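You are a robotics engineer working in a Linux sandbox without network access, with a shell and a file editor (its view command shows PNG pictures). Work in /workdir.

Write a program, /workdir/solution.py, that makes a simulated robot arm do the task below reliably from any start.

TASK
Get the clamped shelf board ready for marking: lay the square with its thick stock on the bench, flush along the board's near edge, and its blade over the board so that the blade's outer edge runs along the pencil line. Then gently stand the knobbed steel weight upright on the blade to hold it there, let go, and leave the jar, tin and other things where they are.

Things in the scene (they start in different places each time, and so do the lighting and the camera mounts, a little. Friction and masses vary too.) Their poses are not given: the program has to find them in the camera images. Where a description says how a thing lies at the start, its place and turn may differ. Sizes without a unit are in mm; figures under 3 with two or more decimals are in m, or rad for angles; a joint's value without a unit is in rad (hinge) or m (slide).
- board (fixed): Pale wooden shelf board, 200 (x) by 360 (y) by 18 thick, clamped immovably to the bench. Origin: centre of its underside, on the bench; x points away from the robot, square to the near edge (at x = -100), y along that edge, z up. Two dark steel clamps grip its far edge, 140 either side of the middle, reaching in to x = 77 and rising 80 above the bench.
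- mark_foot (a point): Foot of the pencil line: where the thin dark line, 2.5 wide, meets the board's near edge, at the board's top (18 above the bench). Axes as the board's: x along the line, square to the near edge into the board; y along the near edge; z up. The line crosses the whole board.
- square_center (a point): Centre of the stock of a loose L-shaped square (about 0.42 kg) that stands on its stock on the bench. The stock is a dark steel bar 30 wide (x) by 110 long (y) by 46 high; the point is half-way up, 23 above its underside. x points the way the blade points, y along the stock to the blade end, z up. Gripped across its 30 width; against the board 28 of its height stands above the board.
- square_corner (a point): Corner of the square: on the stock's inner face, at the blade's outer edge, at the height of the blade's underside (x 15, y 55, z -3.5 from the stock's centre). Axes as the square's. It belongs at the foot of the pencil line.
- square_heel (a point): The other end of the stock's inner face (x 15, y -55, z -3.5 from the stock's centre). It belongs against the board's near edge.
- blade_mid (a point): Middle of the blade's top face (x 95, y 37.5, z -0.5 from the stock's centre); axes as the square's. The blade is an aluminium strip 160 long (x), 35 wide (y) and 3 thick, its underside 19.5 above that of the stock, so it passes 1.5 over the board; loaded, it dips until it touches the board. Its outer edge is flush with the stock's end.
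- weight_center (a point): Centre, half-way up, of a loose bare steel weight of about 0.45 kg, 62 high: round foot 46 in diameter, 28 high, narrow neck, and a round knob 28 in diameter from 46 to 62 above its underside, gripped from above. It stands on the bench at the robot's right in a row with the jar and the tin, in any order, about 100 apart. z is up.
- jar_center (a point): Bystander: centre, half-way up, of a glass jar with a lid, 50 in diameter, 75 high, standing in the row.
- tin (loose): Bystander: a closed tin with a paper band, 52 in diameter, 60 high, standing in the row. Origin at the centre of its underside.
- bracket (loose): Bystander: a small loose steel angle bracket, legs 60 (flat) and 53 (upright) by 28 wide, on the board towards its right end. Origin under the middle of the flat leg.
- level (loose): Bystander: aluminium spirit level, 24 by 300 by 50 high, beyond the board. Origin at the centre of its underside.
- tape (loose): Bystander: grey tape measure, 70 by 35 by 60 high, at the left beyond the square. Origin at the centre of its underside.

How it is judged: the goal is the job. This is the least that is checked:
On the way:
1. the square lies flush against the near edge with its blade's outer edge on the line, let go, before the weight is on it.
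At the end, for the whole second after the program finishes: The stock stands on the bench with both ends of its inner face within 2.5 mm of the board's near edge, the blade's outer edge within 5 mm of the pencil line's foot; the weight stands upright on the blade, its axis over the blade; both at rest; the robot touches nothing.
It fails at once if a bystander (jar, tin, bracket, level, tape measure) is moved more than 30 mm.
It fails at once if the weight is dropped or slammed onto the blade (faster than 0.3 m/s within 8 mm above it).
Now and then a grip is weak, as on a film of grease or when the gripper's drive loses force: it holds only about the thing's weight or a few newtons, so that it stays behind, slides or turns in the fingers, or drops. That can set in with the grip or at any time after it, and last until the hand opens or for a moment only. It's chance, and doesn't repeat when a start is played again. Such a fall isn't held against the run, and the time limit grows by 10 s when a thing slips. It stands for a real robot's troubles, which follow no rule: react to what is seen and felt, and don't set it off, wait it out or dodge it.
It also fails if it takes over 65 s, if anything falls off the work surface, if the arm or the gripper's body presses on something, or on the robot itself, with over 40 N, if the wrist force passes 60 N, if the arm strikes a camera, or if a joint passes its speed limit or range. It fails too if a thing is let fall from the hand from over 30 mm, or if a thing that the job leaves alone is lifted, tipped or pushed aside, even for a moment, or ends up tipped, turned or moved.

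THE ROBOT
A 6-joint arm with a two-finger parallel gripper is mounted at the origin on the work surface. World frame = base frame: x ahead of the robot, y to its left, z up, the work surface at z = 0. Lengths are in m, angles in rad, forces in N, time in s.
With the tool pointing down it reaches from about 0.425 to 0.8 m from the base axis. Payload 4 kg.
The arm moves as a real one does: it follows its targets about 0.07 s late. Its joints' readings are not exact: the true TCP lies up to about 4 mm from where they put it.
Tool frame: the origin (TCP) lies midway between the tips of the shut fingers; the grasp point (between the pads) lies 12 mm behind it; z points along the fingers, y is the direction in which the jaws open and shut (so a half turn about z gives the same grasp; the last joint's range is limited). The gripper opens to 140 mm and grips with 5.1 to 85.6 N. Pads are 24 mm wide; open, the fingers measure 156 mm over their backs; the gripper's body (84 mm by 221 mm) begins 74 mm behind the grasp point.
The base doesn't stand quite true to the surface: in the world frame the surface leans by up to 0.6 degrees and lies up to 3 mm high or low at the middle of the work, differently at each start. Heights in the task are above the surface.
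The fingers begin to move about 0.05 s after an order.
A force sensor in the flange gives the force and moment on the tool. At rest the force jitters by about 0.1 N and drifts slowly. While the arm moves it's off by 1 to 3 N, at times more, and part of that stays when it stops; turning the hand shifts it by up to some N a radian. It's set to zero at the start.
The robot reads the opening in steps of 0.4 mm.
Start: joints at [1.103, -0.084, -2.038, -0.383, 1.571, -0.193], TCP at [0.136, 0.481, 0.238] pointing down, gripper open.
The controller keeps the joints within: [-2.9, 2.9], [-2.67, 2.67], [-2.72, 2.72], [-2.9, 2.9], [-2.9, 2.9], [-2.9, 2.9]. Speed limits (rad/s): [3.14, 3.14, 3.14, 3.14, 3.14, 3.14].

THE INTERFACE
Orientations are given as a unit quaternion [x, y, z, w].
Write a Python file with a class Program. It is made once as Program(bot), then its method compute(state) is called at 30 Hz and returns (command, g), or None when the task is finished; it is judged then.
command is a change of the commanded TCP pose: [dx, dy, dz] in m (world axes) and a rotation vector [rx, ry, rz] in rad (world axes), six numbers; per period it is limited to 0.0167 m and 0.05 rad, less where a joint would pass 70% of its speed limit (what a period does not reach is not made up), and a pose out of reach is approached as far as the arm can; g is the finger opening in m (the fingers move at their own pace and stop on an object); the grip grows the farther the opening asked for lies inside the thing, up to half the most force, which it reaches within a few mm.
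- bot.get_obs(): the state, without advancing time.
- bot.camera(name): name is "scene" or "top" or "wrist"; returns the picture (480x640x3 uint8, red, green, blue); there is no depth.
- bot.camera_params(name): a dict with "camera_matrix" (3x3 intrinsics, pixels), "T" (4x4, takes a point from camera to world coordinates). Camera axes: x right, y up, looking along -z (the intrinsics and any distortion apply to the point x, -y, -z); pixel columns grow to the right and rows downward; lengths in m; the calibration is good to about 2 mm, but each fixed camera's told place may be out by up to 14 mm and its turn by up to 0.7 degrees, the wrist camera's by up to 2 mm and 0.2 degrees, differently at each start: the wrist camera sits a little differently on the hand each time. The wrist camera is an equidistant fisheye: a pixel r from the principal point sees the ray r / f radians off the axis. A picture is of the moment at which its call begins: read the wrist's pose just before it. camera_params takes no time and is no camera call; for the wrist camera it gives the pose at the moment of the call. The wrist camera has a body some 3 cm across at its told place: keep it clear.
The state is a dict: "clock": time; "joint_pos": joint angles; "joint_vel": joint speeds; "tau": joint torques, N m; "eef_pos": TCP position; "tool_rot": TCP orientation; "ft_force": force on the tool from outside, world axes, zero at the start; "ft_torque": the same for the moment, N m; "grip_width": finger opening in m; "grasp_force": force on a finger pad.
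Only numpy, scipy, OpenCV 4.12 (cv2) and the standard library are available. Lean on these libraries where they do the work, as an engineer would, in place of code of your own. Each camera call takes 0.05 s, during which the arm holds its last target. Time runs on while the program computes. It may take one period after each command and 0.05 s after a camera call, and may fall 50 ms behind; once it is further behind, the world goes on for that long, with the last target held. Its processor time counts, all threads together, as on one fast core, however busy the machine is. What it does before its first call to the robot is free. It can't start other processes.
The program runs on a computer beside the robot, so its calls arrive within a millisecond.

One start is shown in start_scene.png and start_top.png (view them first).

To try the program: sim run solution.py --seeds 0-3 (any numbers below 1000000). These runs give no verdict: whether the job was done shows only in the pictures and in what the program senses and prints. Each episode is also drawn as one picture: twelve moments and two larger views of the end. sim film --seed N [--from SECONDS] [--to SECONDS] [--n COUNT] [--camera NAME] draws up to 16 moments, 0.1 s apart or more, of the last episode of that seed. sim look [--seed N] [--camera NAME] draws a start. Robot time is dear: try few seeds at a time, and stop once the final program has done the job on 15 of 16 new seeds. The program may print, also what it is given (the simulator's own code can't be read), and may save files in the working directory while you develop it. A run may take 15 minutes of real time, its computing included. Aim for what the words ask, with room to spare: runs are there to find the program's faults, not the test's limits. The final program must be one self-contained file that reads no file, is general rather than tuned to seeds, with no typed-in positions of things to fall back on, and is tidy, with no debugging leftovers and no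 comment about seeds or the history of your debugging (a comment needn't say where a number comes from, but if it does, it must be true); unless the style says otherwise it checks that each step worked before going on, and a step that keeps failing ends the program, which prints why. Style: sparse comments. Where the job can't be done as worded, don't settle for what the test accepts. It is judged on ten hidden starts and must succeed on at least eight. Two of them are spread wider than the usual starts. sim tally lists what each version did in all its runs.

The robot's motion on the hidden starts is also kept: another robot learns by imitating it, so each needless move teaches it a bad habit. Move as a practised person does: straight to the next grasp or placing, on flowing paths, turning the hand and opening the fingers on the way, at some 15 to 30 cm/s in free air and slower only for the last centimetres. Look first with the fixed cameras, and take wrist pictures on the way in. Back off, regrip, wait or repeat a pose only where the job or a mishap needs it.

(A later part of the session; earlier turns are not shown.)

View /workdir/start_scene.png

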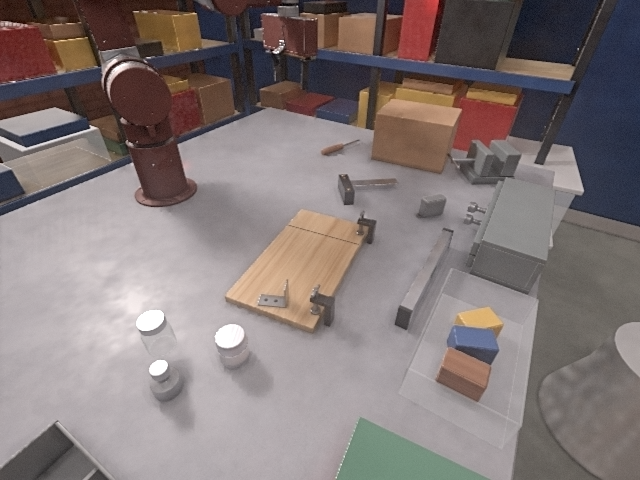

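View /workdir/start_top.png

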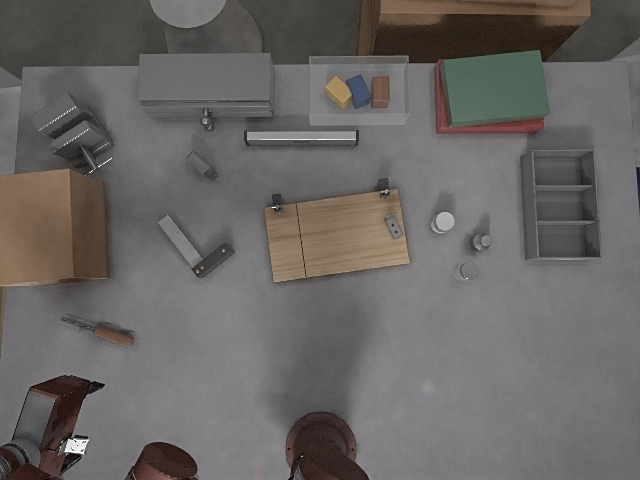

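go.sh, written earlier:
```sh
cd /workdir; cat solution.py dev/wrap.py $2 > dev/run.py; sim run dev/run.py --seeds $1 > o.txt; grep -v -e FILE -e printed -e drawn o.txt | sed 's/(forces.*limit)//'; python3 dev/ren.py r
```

```bash
cd /workdir && wc -l solution.py && sed -n 1,560p solution.py
```

```bash
cd /workdir && sed -n 560,1200p solution.py
```

```bash
cd /workdir && cat dev/t9.py; cat dev/go.sh; ls dev data | head -150; sim tally
```

```text
1084 solution.py
"""Seat the try square against the board on the pencil line, then stand the weight on its blade.

A pose is [x, y, z, yaw, pitch, roll]. Things have their origin on their underside. The hand's
pose is that of the TCP with z up the fingers, so a hand pointing down has no pitch or roll.
"""
from collections import deque
from itertools import product

import cv2
import numpy as np
from scipy.optimize import least_squares
from scipy.spatial import ConvexHull
from scipy.spatial.distance import cdist
from scipy.spatial.transform import Rotation

cv2.setNumThreads(1)

PERIOD = 1 / 30
START_TCP = (0.136, 0.481, 0.238)
TOOL_FLIP = Rotation.from_euler("X", np.pi)
SHOULDER_OFFSET = 0.095
WRIST_RANGE = 2.75
SPEED, TURN_RATE, RAMP = 0.27, 1.35, 0.5
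UP = np.array([0.0, 0.0, 1.0, 0.0, 0.0, 0.0])

BOARD = np.array([[-0.100, -0.180, 0.0], [0.100, 0.180, 0.018]])
CLAMP = np.array([[0.072, -0.022, 0.0], [0.140, 0.022, 0.082]])
STOCK = np.array([[-0.015, -0.055, 0.0], [0.015, 0.055, 0.046]])
BLADE = np.array([[0.015, 0.020, 0.0195], [0.175, 0.055, 0.0225]])
BLADE_MIDDLE = np.array([0.095, 0.0375, 0.0225])
INNER_FACE = np.array([[0.015, 0.055, 0.0], [0.015, -0.055, 0.0]])
RIVETS = (0.045, 0.030, -0.040)
WEIGHT = np.array([[-0.023, -0.023, 0.0], [0.023, 0.023, 0.062]])
KNOB_RIM = 0.0134
HAND_BODY = np.array([[-0.042, -0.111, 0.086], [0.042, 0.111, 0.180]])
HAND_CAMERA = np.array([[0.060, -0.020, 0.160], [0.100, 0.020, 0.200]])

STOCK_GRIP = np.array([0.0, 0.003, 0.026])
KNOB_GRIP = np.array([0.0, 0.0, 0.041])
STOCK_WIDTH, KNOB_WIDTH, OPENING = 0.030, 0.028, 0.054
HOVER = 0.115
OVER_BLADE, OVER_STOCK, OVER_ALL = 0.047, 0.064, 0.100
STAND_OFF = 0.006
OVERRUN = 0.014
TOUCH, FIRM_GRIP = 3.5, 26.0
ATTEMPTS = 5


class Mishap(Exception):
    """A step went wrong and may be tried again."""


class GiveUp(Exception):
    """The job cannot be finished."""


# ---------------------------------------------------------------- geometry

def wrap(angle):
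    return (angle + np.pi) % (2 * np.pi) - np.pi


def flat_pose(x, y, z=0.0, yaw=0.0):
    return np.array([x, y, z, yaw, 0.0, 0.0])


def turn_of(pose):
    return Rotation.from_euler("ZYX", pose[..., 3:])


def to_world(pose, points):
    return np.asarray(points) @ turn_of(pose).as_matrix().T + pose[:3]


def to_local(pose, points):
    return (np.asarray(points) - pose[:3]) @ turn_of(pose).as_matrix()


def compose(a, b):
    return np.r_[to_world(a, b[:3]), (turn_of(a) * turn_of(b)).as_euler("ZYX")]


def inverse(pose):
    return np.r_[to_local(pose, np.zeros(3)), turn_of(pose).inv().as_euler("ZYX")]


def relative(a, b):
    return compose(inverse(a), b)


def near_yaw(pose, yaw):
    return np.r_[pose[:3], yaw + wrap(pose[3] - yaw), pose[4:]]


def padded(box, margin):
    return box + [[-margin], [margin]]


def box_points(box, counts=(2, 2, 2)):
    return np.array(list(product(*(np.linspace(*box[:, i], n) for i, n in enumerate(counts)))))


def wrist_allows(pose):
    base = np.arctan2(pose[1], pose[0]) - np.arcsin(SHOULDER_OFFSET / np.hypot(*pose[:2]))
    return abs(base - pose[3]) < WRIST_RANGE


def prism(points, top):
    """An obstacle: the planes of the upright convex prism around some points."""
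    sides = ConvexHull(np.asarray(points)[:, :2]).equations
    return np.vstack([np.insert(sides, 2, 0.0, axis=1), [0, 0, 1, -top]])


def solid(pose, box):
    return prism(to_world(pose, box_points(box)), pose[2] + box[1, 2])


def clearance(obstacles, poses, points):
    """Least distance to the obstacles of the points carried by each pose."""
    poses = np.atleast_2d(poses)
    world = points @ turn_of(poses).as_matrix().transpose(0, 2, 1) + poses[:, None, :3]
    gaps = [(world @ o[:, :3].T + o[:, 3]).max(2).min(1) for o in obstacles]
    return np.min([np.ones(len(poses)), *gaps], axis=0)


def finger_boxes(width):
    pad = np.array([[-0.013, width / 2, -0.001], [0.013, width / 2 + 0.012, 0.035]])
    root = np.array([[-0.013, width / 2, 0.035], [0.013, width / 2 + 0.026, 0.086]])
    return [np.sort(box * [1, side, 1], axis=0) for box in (pad, root) for side in (1, -1)]


def hand_blockers(width):
    """What of the hand stands in the wrist camera's view: housing, carriages and fingers."""
    housing = np.array([[-0.3, -0.3, 0.07], [0.004, 0.3, 0.075]])
    carriage = np.array([[-0.3, width / 2, 0.07], [0.011, width / 2 + 0.08, 0.075]])
    return [housing, carriage, np.sort(carriage * [1, -1, 1], axis=0), *finger_boxes(width)]


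def behind_box(box, eye, points):
    """Which points the box hides from the eye, all in the box's frame."""
    ray = points - eye
    ray[ray == 0] = 1e-9
    a, b = (box[0] - eye) / ray, (box[1] - eye) / ray
    enter, leave = np.minimum(a, b).max(1), np.maximum(a, b).min(1)
    return (enter < leave) & (enter < 1) & (leave > 0)


# ---------------------------------------------------------------- pictures

def sample(image, uv):
    uv = uv.astype(np.float32)
    return cv2.remap(image, uv[..., 0], uv[..., 1], cv2.INTER_LINEAR, borderMode=cv2.BORDER_REPLICATE)


class View:
    """A calibrated picture, as brightness and warmth (red minus blue). Blockers hide parts of it."""

    def __init__(self, picture, params, fisheye=False, blockers=()):
        rgb = cv2.GaussianBlur(picture.astype(np.float32), (0, 0), 0.7)
        rgb /= np.median(rgb[:360:8, ::8, 1]) + 5
        self.grey = cv2.cvtColor(rgb, cv2.COLOR_RGB2GRAY)
        self.warmth = rgb[..., 0] - rgb[..., 2]
        self.gradient = cv2.merge([cv2.Sobel(self.grey, -1, *d, scale=0.125) for d in ((1, 0), (0, 1))])
        self.K, T = np.array(params["camera_matrix"]), np.array(params["T"])
        self.axes, self.eye = T[:3, :3] * [1, -1, -1], T[:3, 3]
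        self.fisheye = fisheye
        self.blockers = list(blockers)

    def project(self, points):
        p = (points - self.eye) @ self.axes
        if self.fisheye:
            r = np.hypot(p[..., 0], p[..., 1]) + 1e-12
            scale = np.arctan2(r, p[..., 2]) / r
        else:
            scale = 1 / p[..., 2]
        return p[..., :2] * (scale * self.K[0, 0])[..., None] + self.K[:2, 2]

    def sees(self, points):
        uv = self.project(points)
        seen = np.all((uv > 6) & (uv < [634, 474]), axis=1)
        for pose, boxes in self.blockers:
            eye, local = to_local(pose, self.eye), to_local(pose, points)
            for box in boxes:
                seen &= ~behind_box(box, eye, local)
        return seen

    def hide_square(self, pose):
        self.blockers.append((pose, [padded(STOCK, 0.002), padded(BLADE, 0.002)]))

    def pixel_size(self, pose):
        return np.linalg.norm(pose[:3] - self.eye) / self.K[0, 0]

    def trace(self, outline, pose):
        """The visible rows of an outline, with their pixels and their normals in the picture."""
        rows = outline(to_local(pose, self.eye))
        rows = rows[self.sees(to_world(pose, rows[:, :3]))]
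        uv = self.project(to_world(pose, rows[:, :3]))
        along = self.project(to_world(pose, rows[:, :3] + 1e-4 * rows[:, 3:6])) - uv
        return rows, uv, along[:, ::-1] * [-1, 1] / np.linalg.norm(along, axis=1)[:, None]


class Plan:
    """A level grid (rows along x, columns along y) onto which pictures are rectified."""

    def __init__(self, xs, ys, z, step):
        self.step = step
        x, y = np.meshgrid(np.arange(*xs, step), np.arange(*ys, step), indexing="ij")
        self.points = np.dstack([x, y, np.full_like(x, z)])

    @classmethod
    def around(cls, centre, radius, z, step):
        return cls((centre[0] - radius, centre[0] + radius), (centre[1] - radius, centre[1] + radius), z, step)

    def images(self, view):
        uv = view.project(self.points)
        return sample(view.grey, uv), sample(view.warmth, uv)

    def peaks(self, score, count, spacing):
        size = int(spacing / self.step) * 2 + 1
        rows, cols = np.nonzero(score == cv2.dilate(score, np.ones((size, size), np.uint8)))
        order = np.argsort(-score[rows, cols])[:count]
        return rows[order], cols[order]


# ---------------------------------------------------------------- outlines
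# An outline maps an eye point to rows of: point (3), tangent (3), kind of edge.
# Seen from the eye, the thing lies to the left of the tangent.

ANY, DARK, WARM, LINE = range(4)


def segment(a, b, kind, spacing):
    a, b = np.asarray(a, float), np.asarray(b, float)
    length = np.linalg.norm(b - a)
    n = max(int(length / spacing), int(min(length / 0.002, 14)), 2)
    points = a + np.outer((np.arange(n) + 0.5) / n, b - a)
    return np.c_[points, np.tile((b - a) / length, (n, 1)), np.full(n, kind)]


def circle(radius, z, count=36, kind=ANY, y=0.0):
    a = np.arange(count) * 2 * np.pi / count
    c, s, zero = np.cos(a), np.sin(a), np.zeros(count)
    return np.c_[radius * c, radius * s + y, zero + z, -s, c, zero, zero + kind]


def box_outline(box, eye, kind, spacing, top_rim=False):
    """The level edges of a box's silhouette, and if asked the rest of its top face's rim."""
    parts = []
    for across, side in product((0, 1), (0, 1)):
        ends = box.copy()
        ends[:, across] = box[side, across]
        if across == side:
            ends = ends[::-1]
        facing = (eye[across] > box[1, across]) if side else (eye[across] < box[0, across])
        ends[:, 2] = box[0 if facing else 1, 2]
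        parts.append(segment(*ends, kind, spacing))
        if facing and top_rim:
            ends[:, 2] = box[1, 2]
            parts.append(segment(*ends, ANY, spacing))
    return np.vstack(parts)


def square_outline(eye):
    stock, blade = box_outline(STOCK, eye, DARK, 0.004, top_rim=True), box_outline(BLADE, eye, ANY, 0.005)
    return np.vstack([stock[~behind_box(padded(BLADE, 0.001), eye, stock[:, :3])],
                      blade[~behind_box(padded(STOCK, 0.002), eye, blade[:, :3])],
                      *(circle(0.004, 0.046, 12, WARM, y) for y in RIVETS)])


def board_outline(line=None):
    pencil = [] if line is None else [segment([-0.097, line, 0.018], [0.097, line, 0.018], LINE, 0.004)]
    return lambda eye: np.vstack([box_outline(BOARD, eye, WARM, 0.006), *pencil])


def turned_outline(*drums):
    """Outline of a stack of cylinders, each (radius, bottom, top)."""
    def outline(eye):
        parts = []
        for radius, bottom, top in drums:
            foot = circle(radius, bottom)
            parts += [circle(radius, top), foot[foot[:, :2] @ eye[:2] > radius ** 2]]
            if np.hypot(*eye[:2]) > 3 * radius:
                for side in (-1, 1):
                    a = np.arctan2(eye[1], eye[0]) + side * np.arccos(radius / np.hypot(*eye[:2]))
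                    x, y = radius * np.cos(a), radius * np.sin(a)
                    parts.append(segment([x, y, bottom], [x, y, top], ANY, 0.006))
        rows = np.vstack(parts)
        for radius, bottom, top in drums:
            for z in (bottom, (bottom + top) / 2, top):
                p = rows[:, :3]
                crossing = p + (eye - p) * (z - p[:, 2:]) / (eye[2] - p[:, 2:])
                rows = rows[(p[:, 2] >= bottom) | (np.hypot(*crossing[:, :2].T) > radius + 0.001)]
        return rows
    return outline


# The weight's rims show a little inside their nominal radii.
weight_outline = turned_outline((0.0224, 0.0, 0.028), (KNOB_RIM, 0.046, 0.062))
jar_outline = turned_outline((0.024, 0.065, 0.075))
tin_outline = turned_outline((0.0255, 0.0, 0.060))


# ---------------------------------------------------------------- finding and fitting

def match_edges(view, outline, pose, reach):
    """For each visible outline point, the best edge within reach across it and the trust in it."""
    rows, uv, normal = view.trace(outline, pose)
    if len(rows) < 12:
        return None
    pixels = int(max(reach / view.pixel_size(pose), 2.5) + 1)
    half = int(np.clip(round(0.0025 / view.pixel_size(pose)), 2, 7))
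    grid = uv[:, None] + np.arange(-pixels - half, pixels + half + 1)[:, None] * normal[:, None]
    along = (normal[:, ::-1] * [1, -1])[:, None]
    grey, warmth = (sum(sample(c, grid + k * along) for k in (-1, 0, 1)) / 3 for c in (view.grey, view.warmth))

    def at(profile, *shifts):
        return np.mean([profile[:, half + s:profile.shape[1] - half + s] for s in shifts], axis=0)

    step = at(grey, 1) - at(grey, -1)
    ridge = np.minimum(at(grey, half, half - 1), at(grey, -half, 1 - half)) - at(grey, -1, 0, 1)
    strength = np.choose(rows[:, 6:].astype(int), [abs(step), step, at(warmth, -1) - at(warmth, 1), ridge])
    offsets = np.arange(-pixels, pixels + 1)
    best = np.argmax((strength * np.exp(-0.7 * (offsets / pixels) ** 2))[:, 1:-1], axis=1) + 1
    a, b, c = (strength[np.arange(len(best)), best + k] for k in (-1, 0, 1))
    shift = offsets[best] + np.clip(0.5 * (a - c) / np.minimum(a - 2 * b + c, -1e-6), -0.5, 0.5)
    trust = np.clip((b - 0.015) / 0.05, 0, 1) * (b >= np.maximum(a, c))
    return rows, uv + shift[:, None] * normal, normal, trust


def fit(view, outline, guess, spread, reaches):
    """Fit a pose to the edges. Spread is the guess's uncertainty; a zero holds that coordinate.
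    Returns the pose and the share of the visible outline that lies on an edge."""
    spread = np.array(spread, float)
    basis = np.diag(spread)[spread > 0]
    # Bevels and blur shift each kind of edge by some tenths of a pixel; those shifts are fitted too.
    x, n = np.zeros(len(basis) + 3), len(basis)
    for reach in reaches:
        match = match_edges(view, outline, guess + x[:n] @ basis, reach)
        if match is None:
            return guess, 0.0
        rows, uv, normal, trust = match
        kinds = 0.4 * (rows[:, 6:] == [ANY, DARK, WARM])
        slack = max(0.25 * reach / view.pixel_size(guess), 0.7)

        def misses(x):
            pixels = view.project(to_world(guess + x[:n] @ basis, rows[:, :3]))
            return ((pixels - uv) * normal).sum(1) + kinds @ x[n:]

        def residuals(x):
            e = misses(x) / slack
            return np.r_[np.sqrt(100 / len(e)) * trust * np.sign(e) * np.sqrt(np.log1p(e * e)), x]

        x = least_squares(residuals, x, method="lm", xtol=1e-2, ftol=1e-3, max_nfev=80).x
    tolerance = max(0.001 / view.pixel_size(guess), 1.0)
    return guess + x[:n] @ basis, float(np.mean(trust * (abs(misses(x)) < tolerance)))


def scan(view, outline, pose, radius, step):
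    """Slide an outline over the bench around a pose; returns the best pose and its score."""
    rows, _, normal = view.trace(outline, pose)
    if len(rows) < 0.6 * len(outline(to_local(pose, view.eye))):
        return pose, 0.0
    shifts = Plan.around((0, 0), radius, 0.0, step).points.reshape(-1, 3)
    g = sample(view.gradient, view.project(to_world(pose, rows[:, :3]) + shifts[:, None]))
    across, energy = (g * normal).sum(2) ** 2, (g * g).sum(2)
    score = np.mean((2 * across - energy) / (energy + 0.015 ** 2), axis=1)
    return pose + np.r_[shifts[score.argmax()], 0, 0, 0], float(score.max())


def find_rings(view, plan, radius, count):
    """Centres of the best outlined level circles of this radius in the plan."""
    grey = plan.images(view)[0]
    gx, gy = cv2.Sobel(grey, -1, 0, 1, scale=0.125), cv2.Sobel(grey, -1, 1, 0, scale=0.125)
    energy = gx * gx + gy * gy + (8 * plan.step) ** 2
    n = int(radius / plan.step) + 3
    x, y = np.mgrid[-n:n + 1, -n:n + 1] * plan.step
    ring, twice = np.exp(-0.5 * ((np.hypot(x, y) - radius) / plan.step) ** 2), 2 * np.arctan2(y, x)
    score = cv2.filter2D((gx * gx - gy * gy) / energy, -1, ring * np.cos(twice)) \
        + cv2.filter2D(2 * gx * gy / energy, -1, ring * np.sin(twice))
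    return plan.points[plan.peaks(score, count, 0.025)]


def warm_patches(top, z):
    """Contours, as x and y on the bench, of the large wooden or cardboard things."""
    plan = Plan((0.25, 0.9), (-0.55, 0.75), z, 0.003)
    grey, warmth = plan.images(top)
    mask = cv2.morphologyEx(np.uint8(warmth > 0.22 * grey), cv2.MORPH_CLOSE, np.ones((5, 5), np.uint8))
    contours = cv2.findContours(mask, cv2.RETR_EXTERNAL, cv2.CHAIN_APPROX_SIMPLE)[0]
    return [np.float32(plan.points[c[:, 0, 1], c[:, 0, 0], :2]) for c in contours
            if cv2.contourArea(c) * plan.step ** 2 > 0.01]


def find_board(top):
    """The board's pose and the pencil line's place along it."""
    for patch in warm_patches(top, BOARD[1, 2]):
        corners = cv2.boxPoints(cv2.minAreaRect(patch)).astype(float)
        short, long = sorted(np.diff(corners[:3], axis=0), key=np.linalg.norm)
        if abs(np.linalg.norm(short) - 0.2) + abs(np.linalg.norm(long) - 0.36) > 0.06:
            continue
        guess = flat_pose(*corners.mean(0), 0.0, wrap(2 * np.arctan2(short[1], short[0])) / 2)
        if abs(guess[3]) > np.pi / 4:
            continue
        pose, quality = fit(top, board_outline(), guess, [0.02, 0.02, 0.02, 0.1, 0, 0], [0.012, 0.005])
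        face = Plan((-0.09, 0.06), (-0.17, 0.17), BOARD[1, 2], 0.0005).points[::5]
        shade = sample(top.grey, top.project(to_world(pose, face))).mean(0)
        ridge = np.convolve(np.minimum(shade[:-24], shade[24:]) - shade[12:-12], np.hanning(9) / 4, "same")
        if quality > 0.4 and ridge.max() > 0.04:
            return pose, face[0, 12 + ridge.argmax(), 1]
    raise GiveUp("the board and its pencil line are not to be seen")


def find_bracket(top, board):
    """Points, in the board's frame, of whatever is not wood on the board's right part."""
    face = Plan((-0.094, 0.072), (-0.175, -0.04), BOARD[1, 2], 0.002).points
    uv = top.project(to_world(board, face))
    bare = np.uint8(sample(top.warmth, uv) < 0.2 * sample(top.grey, uv))
    return face[cv2.morphologyEx(bare, cv2.MORPH_OPEN, np.ones((5, 5), np.uint8)) > 0]


def find_square(view, plan, may_tilt=False):
    """Find the square by the three brass rivets on its stock; returns its pose or None."""
    grey, warmth = plan.images(view)
    fine, coarse = 0.002 / plan.step, 0.006 / plan.step
    brass = warmth + 0.3 * grey
    spots = (cv2.GaussianBlur(brass, (0, 0), fine) - cv2.GaussianBlur(brass, (0, 0), coarse)) \
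        / (cv2.GaussianBlur(grey, (0, 0), coarse) + 0.2)
    cells = plan.peaks(spots, 120, 0.006)
    points, strength = plan.points[cells], spots[cells]
    span = RIVETS[0] - RIVETS[2]
    first, last = np.nonzero(abs(cdist(points, points) - span) < 0.014)
    misses = cdist(points[first] + (points[last] - points[first]) * (RIVETS[0] - RIVETS[1]) / span, points)
    score = np.min([strength[first], strength[last], strength[misses.argmin(1)]], 0) * (misses.min(1) < 0.0035)
    best, best_quality = None, 0.45
    for i in np.argsort(-score)[:4]:
        a, b = points[first[i]], points[last[i]]
        centre = a + (b - a) * RIVETS[0] / span
        if view.fisheye:
            centre = view.eye + (centre - view.eye) * span / np.linalg.norm(b - a)
        guess = flat_pose(*centre[:2], centre[2] - STOCK[1, 2], np.arctan2(b[0] - a[0], a[1] - b[1]))
        pose, quality = fit(view, square_outline, guess, [0.01, 0.01, 0.005 * view.fisheye, 0.1, 0, 0], [0.005, 0.002])
        if may_tilt and quality < 0.6:
            tilted, better = fit(view, square_outline, guess, [0.01] * 3 + [0.1] * 3, [0.012, 0.006, 0.003, 0.002])
            if better > quality + 0.1:
                pose, quality = tilted, better
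        if quality > best_quality:
            best, best_quality = pose, quality
        if quality > 0.6:
            break
    return best


def find_row(top, scene):
    """Poses of the weight and of its two neighbours, judged in both fixed cameras."""
    def ranked(outlines, z, radius):
        plan, found = Plan((0.25, 0.8), (-0.6, -0.1), z, 0.002), []
        for centre, outline in product(find_rings(top, plan, radius, 8), outlines):
            pose, above = scan(top, outline, flat_pose(*centre[:2]), 0.006, 0.0015)
            found.append((above + scan(scene, outline, pose, 0.024, 0.002)[1], pose))
        return sorted(found, key=lambda f: -f[0])

    weights = ranked([weight_outline], WEIGHT[1, 2], KNOB_RIM)
    lids = ranked([jar_outline, tin_outline], 0.067, 0.0245)

    def apart(a, b):
        return np.linalg.norm(a[:2] - b[:2]) > 0.04

    weights = [w for score, w in weights if all(score > s or apart(w, lid) for s, lid in lids)]
    if not weights:
        raise GiveUp("the weight is not to be seen")
    row = weights[:1]
    for _, lid in lids:
        if len(row) < 3 and all(apart(lid, other) for other in row):
            row.append(lid)
    return row[0], row[1:]


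# ---------------------------------------------------------------- motion

class Move:
    """A smooth change of the hand's pose. Moves overlap in time and add up to one flowing path."""

    def __init__(self, delta, start, duration, ramp=RAMP, bends=(0, 0)):
        self.delta, self.start, self.end = np.array(delta, float), start, start + duration
        self.ramp = min(ramp / duration, 0.5)
        aside = np.array([-self.delta[1], self.delta[0], 0, 0, 0, 0]) / (np.hypot(*self.delta[:2]) + 1e-9)
        self.bends = np.outer(bends, aside)

    def at(self, t):
        u = np.clip((np.asarray(t) - self.start) / (self.end - self.start), 0, 1)[..., None]
        x, r = np.minimum(u, 1 - u), self.ramp
        s = np.where(x < r, x / 2 - r / (2 * np.pi) * np.sin(np.pi * x / r), x - r / 2) / (1 - r)
        s = np.where(u < 0.5, s, 1 - s)
        return s * self.delta + 3 * s * (1 - s) * ((1 - s) * self.bends[0] + s * self.bends[1])


def travel_time(delta, length=None):
    length = np.linalg.norm(delta[:3]) if length is None else length
    return max(length / SPEED, np.linalg.norm(delta[3:]) / TURN_RATE, 0.25) + RAMP


def level(delta):
    return delta * (1 - UP)


class Path:
    """The commanded hand pose over the path's own time."""

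    def __init__(self, pose):
        self.base, self.moves, self.t = pose, [], 0.0

    def at(self, t, extra=()):
        return self.base + sum(m.at(t) for m in [*self.moves, *extra])

    @property
    def goal(self):
        return self.base + sum(m.delta for m in self.moves)

    @property
    def end(self):
        return max([self.t] + [m.end for m in self.moves])

    def add(self, delta, duration, delay=0.0, ramp=RAMP):
        self.moves.append(Move(delta, self.t + delay, duration, ramp))
        return self.moves[-1]

    def halt(self):
        self.base, self.moves = self.at(self.t), []

    def brake(self, duration=0.25):
        velocity = (self.at(self.t) - self.at(self.t - PERIOD)) / PERIOD
        self.halt()
        self.base = self.base - velocity * duration / 2
        self.add(velocity * duration, 2 * duration, -duration)

    def advance(self):
        """One period on, or less if that would pass the limits; returns the command."""
        before, dt = self.at(self.t), PERIOD
        while True:
            after = self.at(self.t + dt)
            shift, turn = after[:3] - before[:3], (turn_of(after) * turn_of(before).inv()).as_rotvec()
            wrist = turn[2] - np.arctan2(after[1], after[0]) + np.arctan2(before[1], before[0])
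            if np.linalg.norm(shift) < 0.015 and np.linalg.norm(turn) < 0.049 and abs(wrist) < 0.067:
                break
            dt *= 0.9
        self.t += dt
        self.base = self.base + sum(m.delta for m in self.moves if m.end < self.t - 2 * PERIOD)
        self.moves = [m for m in self.moves if m.end >= self.t - 2 * PERIOD]
        return np.r_[shift, turn]


def hand_pose(state):
    return np.r_[state["eef_pos"], (Rotation.from_quat(state["tool_rot"]) * TOOL_FLIP).as_euler("ZYX")]


# ---------------------------------------------------------------- the job

class Program:
    def __init__(self, bot):
        self.bot = bot
        self.state = self.path = None
```

```text
        self.state = self.path = None
        self.opening = OPENING
        self.held_width = self.taken_from = None
        self.forces, self.pad_forces = deque(maxlen=15), deque(maxlen=3)
        self.board = self.line = self.square = self.weight = self.weight_home = self.things = None
        self.board_from_top = self.top_eye = None
        self.anchored = False
        self.steps = self.job()

    def compute(self, state):
        self.state = state
        self.forces.append(state["ft_force"])
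        self.pad_forces.append(state["grasp_force"])
        if self.path is None:
            self.path = Path(flat_pose(*START_TCP, hand_pose(state)[3]))
        try:
            next(self.steps)
        except StopIteration:
            return None
        return self.path.advance(), self.opening

    def job(self):
        try:
            self.survey()
            for _ in range(2):
                yield from self.repeat(self.seat_square, self.recover_square)
                yield from self.repeat(self.load_blade, self.recover_weight)
                if self.square_is_seated(slack=0.0005):
                    yield from self.until(self.path.end)
                    print("Done: the square is on the line with the weight on its blade.")
                    return
                print("The square has shifted: taking the weight off to seat it again.")
                yield from self.repeat(self.unload_blade, self.recover_weight)
            raise GiveUp("the square does not stay in place")
        except GiveUp as reason:
            print(f"Stopped: {reason}.")
            self.held_width = None
            self.path.brake()
            while self.path.t < self.path.end:
                yield

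    def repeat(self, step, recover):
        failure = None
        for _ in range(ATTEMPTS):
            try:
                if failure:
                    yield from self.let_go_and_rise()
                    yield from recover()
                return (yield from step())
            except Mishap as mishap:
                failure = str(mishap)
                print(f"{self.state['clock']:.1f} s: {failure}.")
        raise GiveUp(f"{ATTEMPTS} tries failed, the last because {failure}")

    # ------------------------------------------------------------ basic actions

    def tick(self, force_limit=25.0):
        yield
        if self.held_width and self.state["grip_width"] < self.held_width - 0.005:
            self.held_width = None
            raise Mishap("the load slipped out of the fingers")
        # While the load is still over its place, a fading grip is best met by putting it back.
        if self.taken_from is not None and np.linalg.norm(self.path.at(self.path.t)[:2] - self.taken_from) > 0.005:
            self.taken_from = None
        if self.held_width and self.taken_from is not None and max(self.pad_forces) < FIRM_GRIP:
            self.taken_from = None
            raise Mishap("the grip has gone weak")
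        if np.linalg.norm(self.state["ft_force"]) > force_limit:
            self.yield_to_contact()
            raise Mishap("the hand met something unexpected")

    def until(self, t, force_limit=25.0):
        while self.path.t < t:
            yield from self.tick(force_limit)

    def yield_to_contact(self, direction=None):
        """Stop, and take back the part of the command that the arm has not followed."""
        self.path.halt()
        lag = self.state["eef_pos"] - self.path.goal[:3]
        if direction is not None:
            lag = direction * (lag @ direction)
        self.path.add(np.r_[lag, 0, 0, 0], PERIOD)

    def feel(self, direction, threshold):
        """Follow the path until the force against the direction rises; returns whether it did."""
        rest, before = np.median(self.forces, axis=0), 0.0
        while self.path.t < self.path.end:
            yield from self.tick(force_limit=40.0)
            push = (rest - self.state["ft_force"]) @ direction
            if push > threshold and push + before > 1.6 * threshold:
                self.yield_to_contact(direction)
                return True
            before = push
        return False

    def lower(self, drop):
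        """Start down, ever slower, to creep over the last 4 mm of the drop and OVERRUN beyond it."""
        duration = min(0.7 + 6 * drop, max(drop - 0.004, 0.001) / 0.025)
        creep = 0.013 * duration + 0.004 + OVERRUN
        rest = drop + OVERRUN - creep
        medium = min(rest, 0.03 * max(duration - 0.25, 0))
        self.path.add(-creep * UP, creep / 0.013 + 0.1, ramp=0.1)
        self.path.add(-medium * UP, duration, ramp=0.25)
        self.path.add((medium - rest) * UP, max(duration - 0.35, duration / 2))

    def approach(self, grip):
        """Fly over a grip and start down to it; returns a wrist picture taken on the way."""
        arrival = self.go_above(grip)
        self.path.add((grip[2] - self.path.goal[2]) * UP, 1.2, arrival - 0.35 - self.path.t)
        yield from self.until(arrival - 0.15)
        return self.wrist_view()[0]

    def grip(self, pose, width):
        yield from self.until(self.steer(pose).end - 0.1)
        if (yield from self.feel(-UP[:3], 9.0)):
            raise Mishap("the fingers came down on something")
        for _ in range(2):
            self.opening, widths = width - 0.010, []
            while len(widths) < 8 or widths[-3] - widths[-1] > 0.001:
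                yield from self.tick(force_limit=40.0)
                widths.append(self.state["grip_width"])
                if self.state["grasp_force"] > FIRM_GRIP:
                    break
            if abs(widths[-1] - width) > 0.004:
                raise Mishap("the fingers did not close on the thing")
            if self.state["grasp_force"] > FIRM_GRIP:
                self.held_width, self.taken_from = width, self.path.goal[:2]
                return
            print("The grip feels weak: gripping again.")
            yield from self.release()
        raise Mishap("the grip stays weak")

    def release(self):
        self.held_width, self.opening = None, OPENING
        for _ in range(20):
            yield from self.tick(force_limit=50.0)
            if self.state["grip_width"] > OPENING - 0.012:
                return
        raise GiveUp("the fingers do not open")

    def rise(self):
        height = self.board[2] + HOVER - self.path.goal[2]
        return self.path.add(height * UP, 0.4 + 4.5 * abs(height))

    def let_go_and_rise(self):
        self.path.brake()
        if self.held_width:
            yield from self.until(self.path.end, force_limit=55.0)
            drop = self.path.goal[2] - self.board[2] - STOCK_GRIP[2] + 0.003
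            self.path.add(-drop * UP, 0.3 + abs(drop) / 0.03, ramp=0.2)
            try:
                yield from self.feel(-UP[:3], TOUCH)
            except Mishap as mishap:
                print(f"While setting the load down, {mishap}.")
        yield from self.release()
        yield from self.until(self.rise().end - 0.15, force_limit=55.0)

    def go_above(self, pose):
        """Start towards hovering over a hand pose; returns when the hand will be there."""
        delta = level(pose - self.path.goal)
        wait = max([0.0] + [m.end - 0.5 - self.path.t for m in self.path.moves if m.delta[2] > 0])
        duration = travel_time(delta)
        self.path.add(delta, duration, wait)
        self.path.add((self.board[2] + HOVER - self.path.goal[2]) * UP, duration, wait)
        return self.path.t + wait + duration

    def steer(self, pose):
        """Blend in a correction so that the path ends at this pose."""
        delta = near_yaw(pose, self.path.goal[3]) - self.path.goal
        return self.path.add(delta, max(travel_time(delta) - 0.3, 0.45))

    def look_over(self, thing):
        pose = flat_pose(*thing[:3], self.path.goal[3])
        if np.linalg.norm(pose[:2] - self.path.goal[:2]) > 0.015:
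            yield from self.until(self.go_above(pose) - 0.15)
        return self.wrist_view()[0]

    def fixed_view(self, name):
        return View(self.bot.camera(name), self.bot.camera_params(name))

    def wrist_view(self):
        """A wrist picture and the hand's pose at its moment."""
        state, params = self.bot.get_obs(), self.bot.camera_params("wrist")
        hand = hand_pose(state)
        blockers = [(hand, hand_blockers(state["grip_width"]))]
        return View(self.bot.camera("wrist"), params, True, blockers), hand

    # ------------------------------------------------------------ the scene

    def survey(self):
        """Find everything in the fixed cameras. All but the square is kept relative to the board."""
        top, scene = self.fixed_view("top"), self.fixed_view("scene")
        board, self.line = find_board(top)
        spread = [0.02, 0.02, 0.02, 0.03, 0, 0]
        aside, quality = fit(scene, board_outline(self.line), board, spread, [0.03, 0.012, 0.005])
        if quality > 0.3:
            scene.eye = scene.eye + board[:3] - aside[:3]
        for view in (top, scene):
            view.eye = view.eye - [0, 0, board[2]]
        self.board = self.board_from_top = level(board)
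        self.top_eye = top.eye
        self.square = self.square_in_top(top)
        if self.square is None:
            raise GiveUp("the square is not to be seen")
        weight, neighbours = find_row(top, scene)
        self.weight_home = relative(self.board, weight)

        def on_board(xy):
            return to_local(self.board, np.c_[xy, np.zeros(len(xy))])

        self.things = [(box_points(CLAMP) + [0, y, 0], CLAMP[1, 2]) for y in (-0.14, 0.14)]
        self.things += [(on_board(circle(0.028, 0, 12)[:, :2] + p[:2]), 0.076) for p in neighbours]
        # The cardboard box at the side of the bench is tall enough to meet the hand's body.
        self.things += [(on_board(patch), 0.175) for patch in warm_patches(top, 0.0)
                        if np.linalg.norm(patch.mean(0) - self.board[:2]) > 0.2]
        bracket = find_bracket(top, self.board)
        if len(bracket):
            self.things.append((np.vstack([bracket + d for d in circle(0.006, 0, 6)[:, :3]]), 0.073))

    def square_in_top(self, top):
        return find_square(top, Plan((0.2, 0.8), (-0.3, 0.6), STOCK[1, 2], 0.002))

    def obstacles(self):
        return [prism(to_world(self.board, points), self.board[2] + top) for points, top in self.things]

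    def top_again(self):
        """A new top picture, registered to the board as the wrist camera last placed it."""
        top = self.fixed_view("top")
        top.eye = self.top_eye + self.board[:3] - self.board_from_top[:3]
        return top

    def clear_the_view(self):
        """Swing the arm aside so that the top camera sees what was under it."""
        here = self.path.goal
        bearing = np.arctan2(here[1], here[0])
        swing = -0.7 if bearing > 0.2 else 0.7
        aside = flat_pose(0.48 * np.cos(bearing + swing), 0.48 * np.sin(bearing + swing), 0, here[3] + swing)
        yield from self.until(self.go_above(aside))

    # ------------------------------------------------------------ the square

    def seat(self, gap=0.0):
        return compose(self.board, flat_pose(BOARD[0, 0] - STOCK[1, 0] - gap, self.line - STOCK[1, 1]))

    def square_is_seated(self, slack=0.0):
        corner, heel = to_local(self.board, to_world(self.square, INNER_FACE)) - [BOARD[0, 0], self.line, 0]
        return all(-0.0019 - slack < p[0] < 0.003 and abs(p[2]) < 0.006 for p in (corner, heel)) \
            and abs(corner[1]) < 0.0033 + 2 * slack

    def plan_stock_grip(self):
        """The hand's pose on the stock, in the square's frame, and its yaws at taking and at seating."""
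        here, options = self.path.goal, []
        for side, laps in product((1, -1), (-1, 0, 1)):
            take = compose(self.square, flat_pose(*STOCK_GRIP, side * np.pi / 2))
            take[3] += 2 * np.pi * laps
            leave = flat_pose(*self.seat()[:3], self.board[3] + side * np.pi / 2)
            if wrist_allows(take):
                # With the camera at the blade's end, the blade and the line are seen best.
                cost = travel_time(level(take - here)) + travel_time(level(leave - take)) - 0.3 * side
                options.append((cost, side, take[3], leave[3]))
        _, side, take_yaw, leave_yaw = min(options)
        hull = np.vstack([box_points(HAND_BODY, (4, 9, 3)), box_points(HAND_CAMERA)])
        leans = sorted(product((0, 0.15, -0.15, 0.3, -0.3, 0.45, -0.45), (0, 0.07, -0.07, 0.14, -0.14)),
                       key=lambda lean: abs(lean[0]) + 7 * abs(lean[1]))
        grips = [np.r_[STOCK_GRIP + [0, 0, 0.006 * abs(p)], side * np.pi / 2, p, r] for p, r in leans]
        room = clearance(self.obstacles(), [compose(self.square, g) for g in grips], hull)
        return grips[np.argmax(np.minimum(room, 0.008))], take_yaw, leave_yaw

    def sight_square(self, view):
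        """The square near its last known place: by its rivets or, if one is hidden, by its outline."""
        plan = Plan.around(self.square, 0.085, self.square[2] + STOCK[1, 2], 0.001)
        seen = find_square(view, plan, may_tilt=self.anchored)
        if seen is None:
            guess, _ = scan(view, square_outline, self.square, 0.035, 0.0015)
            seen, quality = fit(view, square_outline, guess, [0.005, 0.005, 0.004, 0.05, 0, 0], [0.005, 0.002])
            if quality < 0.55:
                raise Mishap("the square is not under the hand")
        return seen

    def take_square(self):
        """Grip the stock; returns the square's pose in the hand and the hand's yaw at seating."""
        grip, take_yaw, leave_yaw = self.plan_stock_grip()
        seen = self.sight_square((yield from self.approach(near_yaw(compose(self.square, grip), take_yaw))))
        if not self.anchored:
            # The top camera errs about alike for the square and for the board.
            self.board, self.anchored = self.board + np.r_[(seen - self.square)[:3], 0, 0, 0], True
        self.square = seen
        # Beside the board, the jaws must draw the stock away from it and not squeeze it against it.
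        board = [solid(self.board, BOARD)]
        inner, outer = (clearance(board, seen, box_points(STOCK, (1, 7, 1)) * [side, 1, 1])[0] for side in (-1, 1))
        if min(inner, outer) < 0.006:
            grip[0] += np.copysign(0.004, inner - outer)
        yield from self.grip(compose(seen, grip), STOCK_WIDTH)
        in_hand = relative(hand_pose(self.state), self.square)
        # The jaws have centred the stock and turned its sides parallel to them.
        return np.r_[in_hand[0], 0.0, in_hand[2], -grip[3], 0.0, in_hand[5]], leave_yaw

    def plan_square_carry(self, in_hand, goal):
        """Lift, swing and travel, as low and as early as keeps square and hand clear."""
        here, now, obstacles = self.path.goal, self.path.t, self.obstacles()
        load = np.vstack([box_points(STOCK, (2, 4, 1)), box_points(BLADE, (8, 2, 1))])
        points = np.vstack([to_world(in_hand, load), box_points(HAND_BODY, (3, 7, 1))])
        shift, turn = (goal - here) * [1, 1, 0, 0, 0, 0], (goal - here) * [0, 0, 0, 1, 1, 1]
        options = []
        for turn_delay, height in product((0.0, 0.4, 0.8), (0.055, 0.08)):
            if abs(turn[3]) + np.linalg.norm(shift) / 0.2 < 0.5:
                height -= 0.025
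            duration = max(travel_time(shift), travel_time(turn) + turn_delay)
            start = now + 0.35
            moves = [Move((goal[2] + height - here[2]) * UP, now, 0.4 + 5 * height), Move(shift, start, duration),
                     Move(turn, start + turn_delay, max(travel_time(turn), duration - turn_delay - 0.3))]
            room = clearance(obstacles, self.path.at(np.linspace(now, start + duration, 40), moves), points)
            options.append((room.min() if room.min() < min(0.012, room[0] - 0.001) else 1.0, moves))
            if options[-1][0] == 1.0:
                break
        return max(options, key=lambda option: option[0])[1]

    def look_while_carrying(self, in_hand, coarse):
        """Fit the held square and the board in one wrist picture.
        Returns the square's pose in the hand and whether the board was seen."""
        view, hand = self.wrist_view()
        expected = compose(hand, in_hand)
        held, quality = fit(view, square_outline, expected, [0.003, 0.003, 0.005, 0.01, 0, 0], [0.005, 0.003, 0.0015])
        if quality < 0.5:
            turned, better = fit(view, square_outline, expected, [0.01, 0.01, 0.01, 0.01, 0.01, 0.2],
                                 [0.012, 0.008, 0.004, 0.002])
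            if better > quality + 0.15:
                held, quality = turned, better
        if quality < 0.3:
            held = expected
        view.hide_square(held)
        reaches = [0.02, 0.008, 0.003] if coarse else [0.006, 0.002]
        board, quality = fit(view, board_outline(self.line), self.board, [0.01, 0.01, 0.002, 0.015, 0, 0], reaches)
        if quality > 0.35:
            self.board = board
        return relative(hand, held), quality > 0.35

    def seat_square(self):
        in_hand, yaw = yield from self.take_square()

        def goal():
            return near_yaw(compose(self.seat(STAND_OFF), inverse(in_hand)), yaw)

        moves = self.plan_square_carry(in_hand, goal())
        self.path.moves += moves
        arrival = max(m.end for m in moves)
        try:
            # The line shows ahead of the blade some 9 cm out, and again beside it on the way down.
            yield from self.until(arrival - 0.52)
            in_hand, sighted = self.look_while_carrying(in_hand, coarse=True)
            self.steer(goal() + (self.path.goal[2] - goal()[2]) * UP)
            yield from self.until(arrival - 0.42)
            self.lower(self.path.goal[2] - goal()[2])
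            yield from self.until(arrival + 0.02)
            in_hand, sighted_again = self.look_while_carrying(in_hand, coarse=not sighted)
            if not (sighted or sighted_again):
                raise Mishap("the board is not under the hand")
            self.steer(goal() - OVERRUN * UP)
            if not (yield from self.feel(-UP[:3], TOUCH)):
                raise Mishap("the square did not touch the bench")
            yield from self.slide_home(in_hand)
        finally:
            self.square = compose(hand_pose(self.state), in_hand)
        yield from self.release()
        rise = self.rise()
        yield from self.until(rise.start + 0.42)
        view, _ = self.wrist_view()
        if not self.inspect_square(view):
            raise Mishap("the square is not where it was put")
        if not self.square_is_seated():
            raise Mishap("the square is not flush on the line")

    def slide_home(self, in_hand):
        """With the stock on the bench, slide it up to the board's edge."""
        # The touch tells the corner's true height, and with it its place on the camera's line of sight.
        corner = to_world(compose(hand_pose(self.state), in_hand), INNER_FACE[0])
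        sight = corner - np.array(self.bot.camera_params("wrist")["T"])[:3, 3]
        corner += sight * np.clip(self.board[2] - corner[2], -0.004, 0.004) / sight[2]
        inward, along, _ = turn_of(self.board).as_matrix().T
        self.path.add(np.r_[along, 0, 0, 0] * (self.line - to_local(self.board, corner)[1]), 0.35)
        self.path.add(np.r_[inward, 0, 0, 0] * (STAND_OFF + 0.007), 1.0, ramp=0.15)
        yield from self.feel(inward, 7.0)

    def inspect_square(self, view):
        """Fit the board and the square in the same picture, so that calibration errors cancel.
        Returns whether the square stands on the bench about where it was last known."""
        guess = flat_pose(*self.square[:2], self.board[2], self.square[3])
        others = list(view.blockers)
        view.hide_square(guess)
        spread = [0.004, 0.004, 0.002, 0.01, 0, 0]
        board, quality = fit(view, board_outline(self.line), self.board, spread, [0.005, 0.002])
        if quality > 0.5:
            self.board = board
        guess[2] = self.board[2]
        view.blockers = others + [(self.board, [padded(BOARD, -0.002)])]
        square, quality = fit(view, square_outline, guess, [0.005, 0.005, 0, 0.03, 0, 0], [0.006, 0.003, 0.0015])
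        if quality > 0.4:
            self.square = square
        return quality > 0.4

    def recover_square(self):
        view = yield from self.look_over(self.square)
        seen = find_square(view, Plan.around(self.square, 0.15, self.board[2] + STOCK[1, 2], 0.0012), may_tilt=True)
        if seen is None:
            seen = self.square_in_top(self.top_again())
        if seen is None:
            yield from self.clear_the_view()
            seen = self.square_in_top(self.top_again())
        if seen is None:
            raise GiveUp("the square is not to be seen standing on its stock")
        self.square = seen

    # ------------------------------------------------------------ the weight

    def sight_weight(self, view, guess, radius):
        """The upright weight near a guess, or None."""
        pose, score = scan(view, weight_outline, guess, radius, 0.0015)
        if score < 0.3:
            return None
        return fit(view, weight_outline, pose, [0.005, 0.005, 0, 0, 0, 0], [0.003, 0.0015])[0]

    def take_weight(self):
        """Grip the knob; returns the weight's place under the hand."""
        if self.weight is None:
            self.weight = flat_pose(*compose(self.board, self.weight_home)[:3])
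        yaws = self.path.goal[3] + 0.2 * np.array(sorted(range(-8, 9), key=abs))
        grips = [flat_pose(*(self.weight[:3] + KNOB_GRIP), yaw) for yaw in yaws]
        grips = [g for g in grips if wrist_allows(g) and wrist_allows(flat_pose(*self.square[:3], g[3]))]
        fingers = np.vstack([box_points(box) for box in finger_boxes(OPENING)])
        room = clearance(self.obstacles() + [solid(self.square, STOCK)], grips, fingers)
        grip = grips[np.argmax(np.minimum(room, 0.015))]
        seen = self.sight_weight((yield from self.approach(grip)), self.weight, 0.024)
        if seen is None:
            raise Mishap("the weight is not under the hand")
        self.weight = seen
        yield from self.grip(flat_pose(*(seen[:3] + KNOB_GRIP), grip[3]), KNOB_WIDTH)
        return to_local(hand_pose(self.state), self.weight[:3]) * [1, 0, 1]

    def plan_weight_carry(self, below, goal):
        """Low and round the other things if the detour is short, else over them."""
        here, now = self.path.goal, self.path.t
        obstacles = self.obstacles() + [solid(self.square, STOCK)]
        foot = circle(WEIGHT[1, 0], 0, 12)[:, :3] + below
        points = np.vstack([foot, *map(box_points, finger_boxes(KNOB_WIDTH)[:2])])
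        shift = level(goal - here)
        routes = []
        for bends in product(np.linspace(-0.2, 0.2, 11), repeat=2):
            track = Move(shift, 0, 1, 1e-3, bends).at(np.linspace(0, 1, 16))[:, :2]
            length = np.linalg.norm(np.diff(track, axis=0), axis=1).sum()
            reach = np.linalg.norm(track + here[:2], axis=1)
            if reach.min() >= min(0.41, reach[0]) and reach.max() <= max(0.72, reach[0]):
                routes += [(length, length, bends, OVER_BLADE), (length + 0.03, length, bends, OVER_STOCK)]
        routes.append((np.linalg.norm(shift) + 0.085, np.linalg.norm(shift), (0, 0), OVER_ALL))
        for _, length, bends, height in sorted(routes):
            lift = (self.board[2] + height - below[2] - here[2]) * UP
            moves = [Move(lift, now, 0.4 + 4 * height),
                     Move(shift, now + 0.1 + 4.5 * height, travel_time(shift, length), RAMP, bends)]
            if height == OVER_ALL:
                break
            room = clearance(obstacles, self.path.at(np.linspace(now, moves[1].end, 40), moves), points)
            if room.min() > min(0.016, room[0] - 0.002, room[-1] - 0.002):
                break
        return moves

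    def move_weight(self, place):
        below = yield from self.take_weight()
        here = self.path.goal
        goal = flat_pose(*(place - to_world(flat_pose(0, 0, 0, here[3]), below)), here[3])
        moves = self.plan_weight_carry(below, goal)
        self.path.moves += moves
        try:
            drop = self.path.goal[2] - goal[2]
            yield from self.until(moves[1].end - 0.25 - 2.5 * drop)
            self.lower(drop)
            yield from self.until(moves[1].end - 0.1)
            if not (yield from self.feel(-UP[:3], TOUCH)):
                raise Mishap("the weight did not touch down")
        finally:
            self.weight = flat_pose(*to_world(hand_pose(self.state), below))
        self.weight[2] = place[2]
        yield from self.release()

    def load_blade(self):
        if self.weight is None or not self.weight_is_on_blade():
            yield from self.move_weight(to_world(self.square, BLADE_MIDDLE))
            yield from self.until(self.rise().end - 0.1)
        view, _ = self.wrist_view()
        seen = self.sight_weight(view, self.weight, 0.015)
        if seen is None:
            raise Mishap("the weight does not stand where it was put")
        self.weight = seen
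        view.blockers.append((seen, [WEIGHT]))
        if not self.inspect_square(view):
            yield from self.recover_square()
        if self.square_is_seated(slack=0.0005) and not self.weight_is_on_blade():
            raise Mishap("the weight is not squarely on the blade")

    def weight_is_on_blade(self):
        return all(abs(to_local(self.square, self.weight[:3]) - BLADE_MIDDLE) < [0.05, 0.009, 0.006])

    def unload_blade(self):
        yield from self.move_weight(compose(self.board, self.weight_home)[:3])
        self.rise()

    def search_weight(self, view, radius, step, least_score):
        """The upright weight on the bench or the board around its last place, or None."""
        others = self.obstacles() + [solid(self.square, STOCK)]
        best = None
        for height in (0.0, BOARD[1, 2]):
            z = self.board[2] + height
            for centre in find_rings(view, Plan.around(self.weight, radius, z + WEIGHT[1, 2], step), KNOB_RIM, 8):
                pose, score = scan(view, weight_outline, flat_pose(*centre[:2], z), 0.006, 0.001)
                on_board = all(abs(to_local(self.board, pose[:3])[:2]) < BOARD[1, :2])
                if score > least_score and on_board == (height > 0) and clearance(others, pose, np.zeros((1, 3)))[0] > 0:
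                    best, least_score = pose, score
        return best

    def recover_weight(self):
        seen = self.search_weight((yield from self.look_over(self.weight)), 0.14, 0.001, 0.42)
        if seen is None:
            yield from self.clear_the_view()
            seen = self.search_weight(self.top_again(), 0.22, 0.002, 0.5)
        if seen is None:
            raise GiveUp("the weight is not to be seen upright; it may have toppled")
        self.weight = seen
```

```text
import sys,pickle,glob,time,warnings; sys.path[:0]=['.','dev']
warnings.simplefilter('error')
import solution as S
from solution import *
np.set_printoptions(precision=3,suppress=True,linewidth=200)
class Bot:
    def __init__(s,d): s.d=d
    def camera(s,n): return s.d[n]
    def camera_params(s,n): return s.d[n+'_p']
ims=[]; of=S.fit; Q=[]
def ff(v,o,*a):
    r=of(v,o,*a); Q.append(round(r[1],2)); return r
S.fit=ff
for i in list(range(16))+list(range(100,140)):
    d=pickle.load(open(f'data/s{i}.pkl','rb')); p=Program(Bot(d)); Q.clear()
    p.path=Path(flat_pose(*START_TCP,1.295))
    try: p.survey()
    except GiveUp as e: print(i,'FAIL',e,Q); continue
    g,ty,ly=p.plan_stock_grip(); h=near_yaw(compose(p.square,g),ty); p.path=Path(h); ih=inverse(g)
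    hull=box_points(HAND_BODY,(4,9,3)); r0=clearance(p.obstacles(),h,hull)[0]
    goal=near_yaw(compose(p.seat(.006),g),ly); m=p.plan_square_carry(ih,goal)
    pts=np.vstack([to_world(ih,np.vstack([box_points(STOCK,(2,4,1)),box_points(BLADE,(12,2,1))])),hull])
    p.path.moves+=m; arr=p.path.end; p.path.t=arr-.42; p.lower(p.path.goal[2]-goal[2])
    T=p.path.at(np.linspace(0,arr+.5,150)); r1=clearance(p.obstacles(),T,pts).min(); sq=p.square
    p.square=p.seat(); w=compose(p.board,p.weight_home); p.path=Path(flat_pose(*(w[:3]+KNOB_GRIP),ly))
    mw=p.plan_weight_carry(-KNOB_GRIP,flat_pose(*(to_world(p.square,BLADE_MIDDLE)+KNOB_GRIP),ly))
    TW=p.path.at(np.linspace(0,mw[1].end,80),mw); r2=clearance(p.obstacles()+[solid(p.square,STOCK)],TW,circle(.023,0)[:,:3]-KNOB_GRIP).min()
    print(i,Q,len(p.things),'th%.0f side%d lean'%(sq[3]*57.3,np.sign(g[3])),g[4:],'lift %.0f delay %.1f clr %.0f %.0f %.0f rmin %.3f wl %.0f l %.3f'%(m[0].delta[2]*1e3,m[2].start-m[1].start,r0*1e3,r1*1e3,r2*1e3,np.hypot(*T[:,:2].T).min(),mw[0].delta[2]*1e3,p.line))
    if i>=100:
        v=View(d['top'],d['top_p']); v.eye=p.top_eye; im=cv2.resize(d['top'][...,::-1],None,fx=1.0,fy=1.0).copy()
        def pl(P,c,cl=False): cv2.polylines(im,[np.round(v.project(P)*8).astype(np.int32)],cl,c,1,cv2.LINE_AA,3)
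        for pts,top in p.things: pl(to_world(p.board,pts[ConvexHull(pts[:,:2]).vertices]*[1,1,0]+[0,0,.03]),(0,0,255),True)
        pl(TW[:,:3],(0,255,255)); pl(to_world(w,circle(.014,.062)[:,:3]),(0,255,0),True); pl(to_world(sq,[[0,-.055,.04],[0,.0375,.04],[.175,.0375,.02]]),(0,255,0)); pl(to_world(p.board,[[-.12,p.line,.018],[-.08,p.line,.018]]),(255,0,0))
        ims.append(im[130:350,120:540])
ims+=[ims[0]*0]*(40-len(ims))
cv2.imwrite('a.png',np.vstack([np.hstack(ims[i:i+5]) for i in range(0,40,5)]))
cd /workdir; cat solution.py dev/wrap.py $2 > dev/run.py; sim run dev/run.py --seeds $1 > o.txt; grep -v -e FILE -e printed -e drawn o.txt | sed 's/(forces.*limit)//'; python3 dev/ren.py r
data:
p0.pkl
p1.pkl
r0.pkl
r1.pkl
r10.pkl
r11.pkl
r12.pkl
r13.pkl
r14.pkl
r15.pkl
r16.pkl
r17.pkl
r18.pkl
r19.pkl
r2.pkl
r20.pkl
r21.pkl
r22.pkl
r3.pkl
r4.pkl
r5.pkl
r6.pkl
r7.pkl
r8.pkl
r9.pkl
s0.pkl
s1.pkl
s10.pkl
s100.pkl
s101.pkl
s102.pkl
s103.pkl
s104.pkl
s105.pkl
s106.pkl
s107.pkl
s108.pkl
s109.pkl
s11.pkl
s110.pkl
s111.pkl
s112.pkl
s113.pkl
s114.pkl
s115.pkl
s116.pkl
s117.pkl
s118.pkl
s119.pkl
s12.pkl
s120.pkl
s121.pkl
s122.pkl
s123.pkl
s124.pkl
s125.pkl
s126.pkl
s127.pkl
s128.pkl
s129.pkl
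s13.pkl
s130.pkl
s131.pkl
s132.pkl
s133.pkl
s134.pkl
s135.pkl
s136.pkl
s137.pkl
s138.pkl
s139.pkl
s14.pkl
s15.pkl
s2.pkl
s3.pkl
s4.pkl
s5.pkl
s6.pkl
s7.pkl
s8.pkl
s9.pkl

dev:
cap.py
draw.py
go.sh
inj.py
inj2.py
inj3.py
proto.py
proto_body.py
ren.py
run.py
show.py
t1.py
t2.py
t3.py
t4.py
t5.py
t6.py
t7.py
t8.py
t9.py
tl.py
vis.py
wrap.py
version 1, dev/cap.py: 2 runs, on seeds 0-1; peak wrist force 0 N, highest fall 0 mm, largest shift of a thing to be left alone 0 mm
version 2, dev/cap.py: 56 runs, on seeds 0-15,100-139; peak wrist force 0 N, highest fall 0 mm, largest shift of a thing to be left alone 0 mm
version 3, dev/proto.py: 2 runs, on seeds 0-1; peak wrist force 30 N, highest fall 0 mm, largest shift of a thing to be left alone 0 mm
version 4, dev/run.py: 2 runs, on seeds 0-1; peak wrist force 19 N, highest fall 0 mm, largest shift of a thing to be left alone 0 mm
version 5, dev/run.py: 6 runs, on seeds 2-7; peak wrist force 51 N, highest fall 0 mm, largest shift of a thing to be left alone 0 mm
version 6, dev/run.py: 6 runs, on seeds 2-3,5,7-9; peak wrist force 15 N, highest fall 0 mm, largest shift of a thing to be left alone 0 mm
version 7, dev/run.py: 6 runs, on seeds 8,10-14; peak wrist force 18 N, highest fall 54 mm, largest shift of a thing to be left alone 0 mm
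version 8, dev/run.py: 8 runs, on seeds 15-22; peak wrist force 23 N, highest fall 0 mm, largest shift of a thing to be left alone 0 mm
version 9, dev/run.py: 4 runs, on seeds 1,4,6,9; peak wrist force 14 N, highest fall 51 mm, largest shift of a thing to be left alone 0 mm
version 10, dev/run.py: 2 runs, on seeds 2-3; peak wrist force 28 N, highest fall 2 mm, largest shift of a thing to be left alone 0 mm
The program as it stands hasn't run.
```

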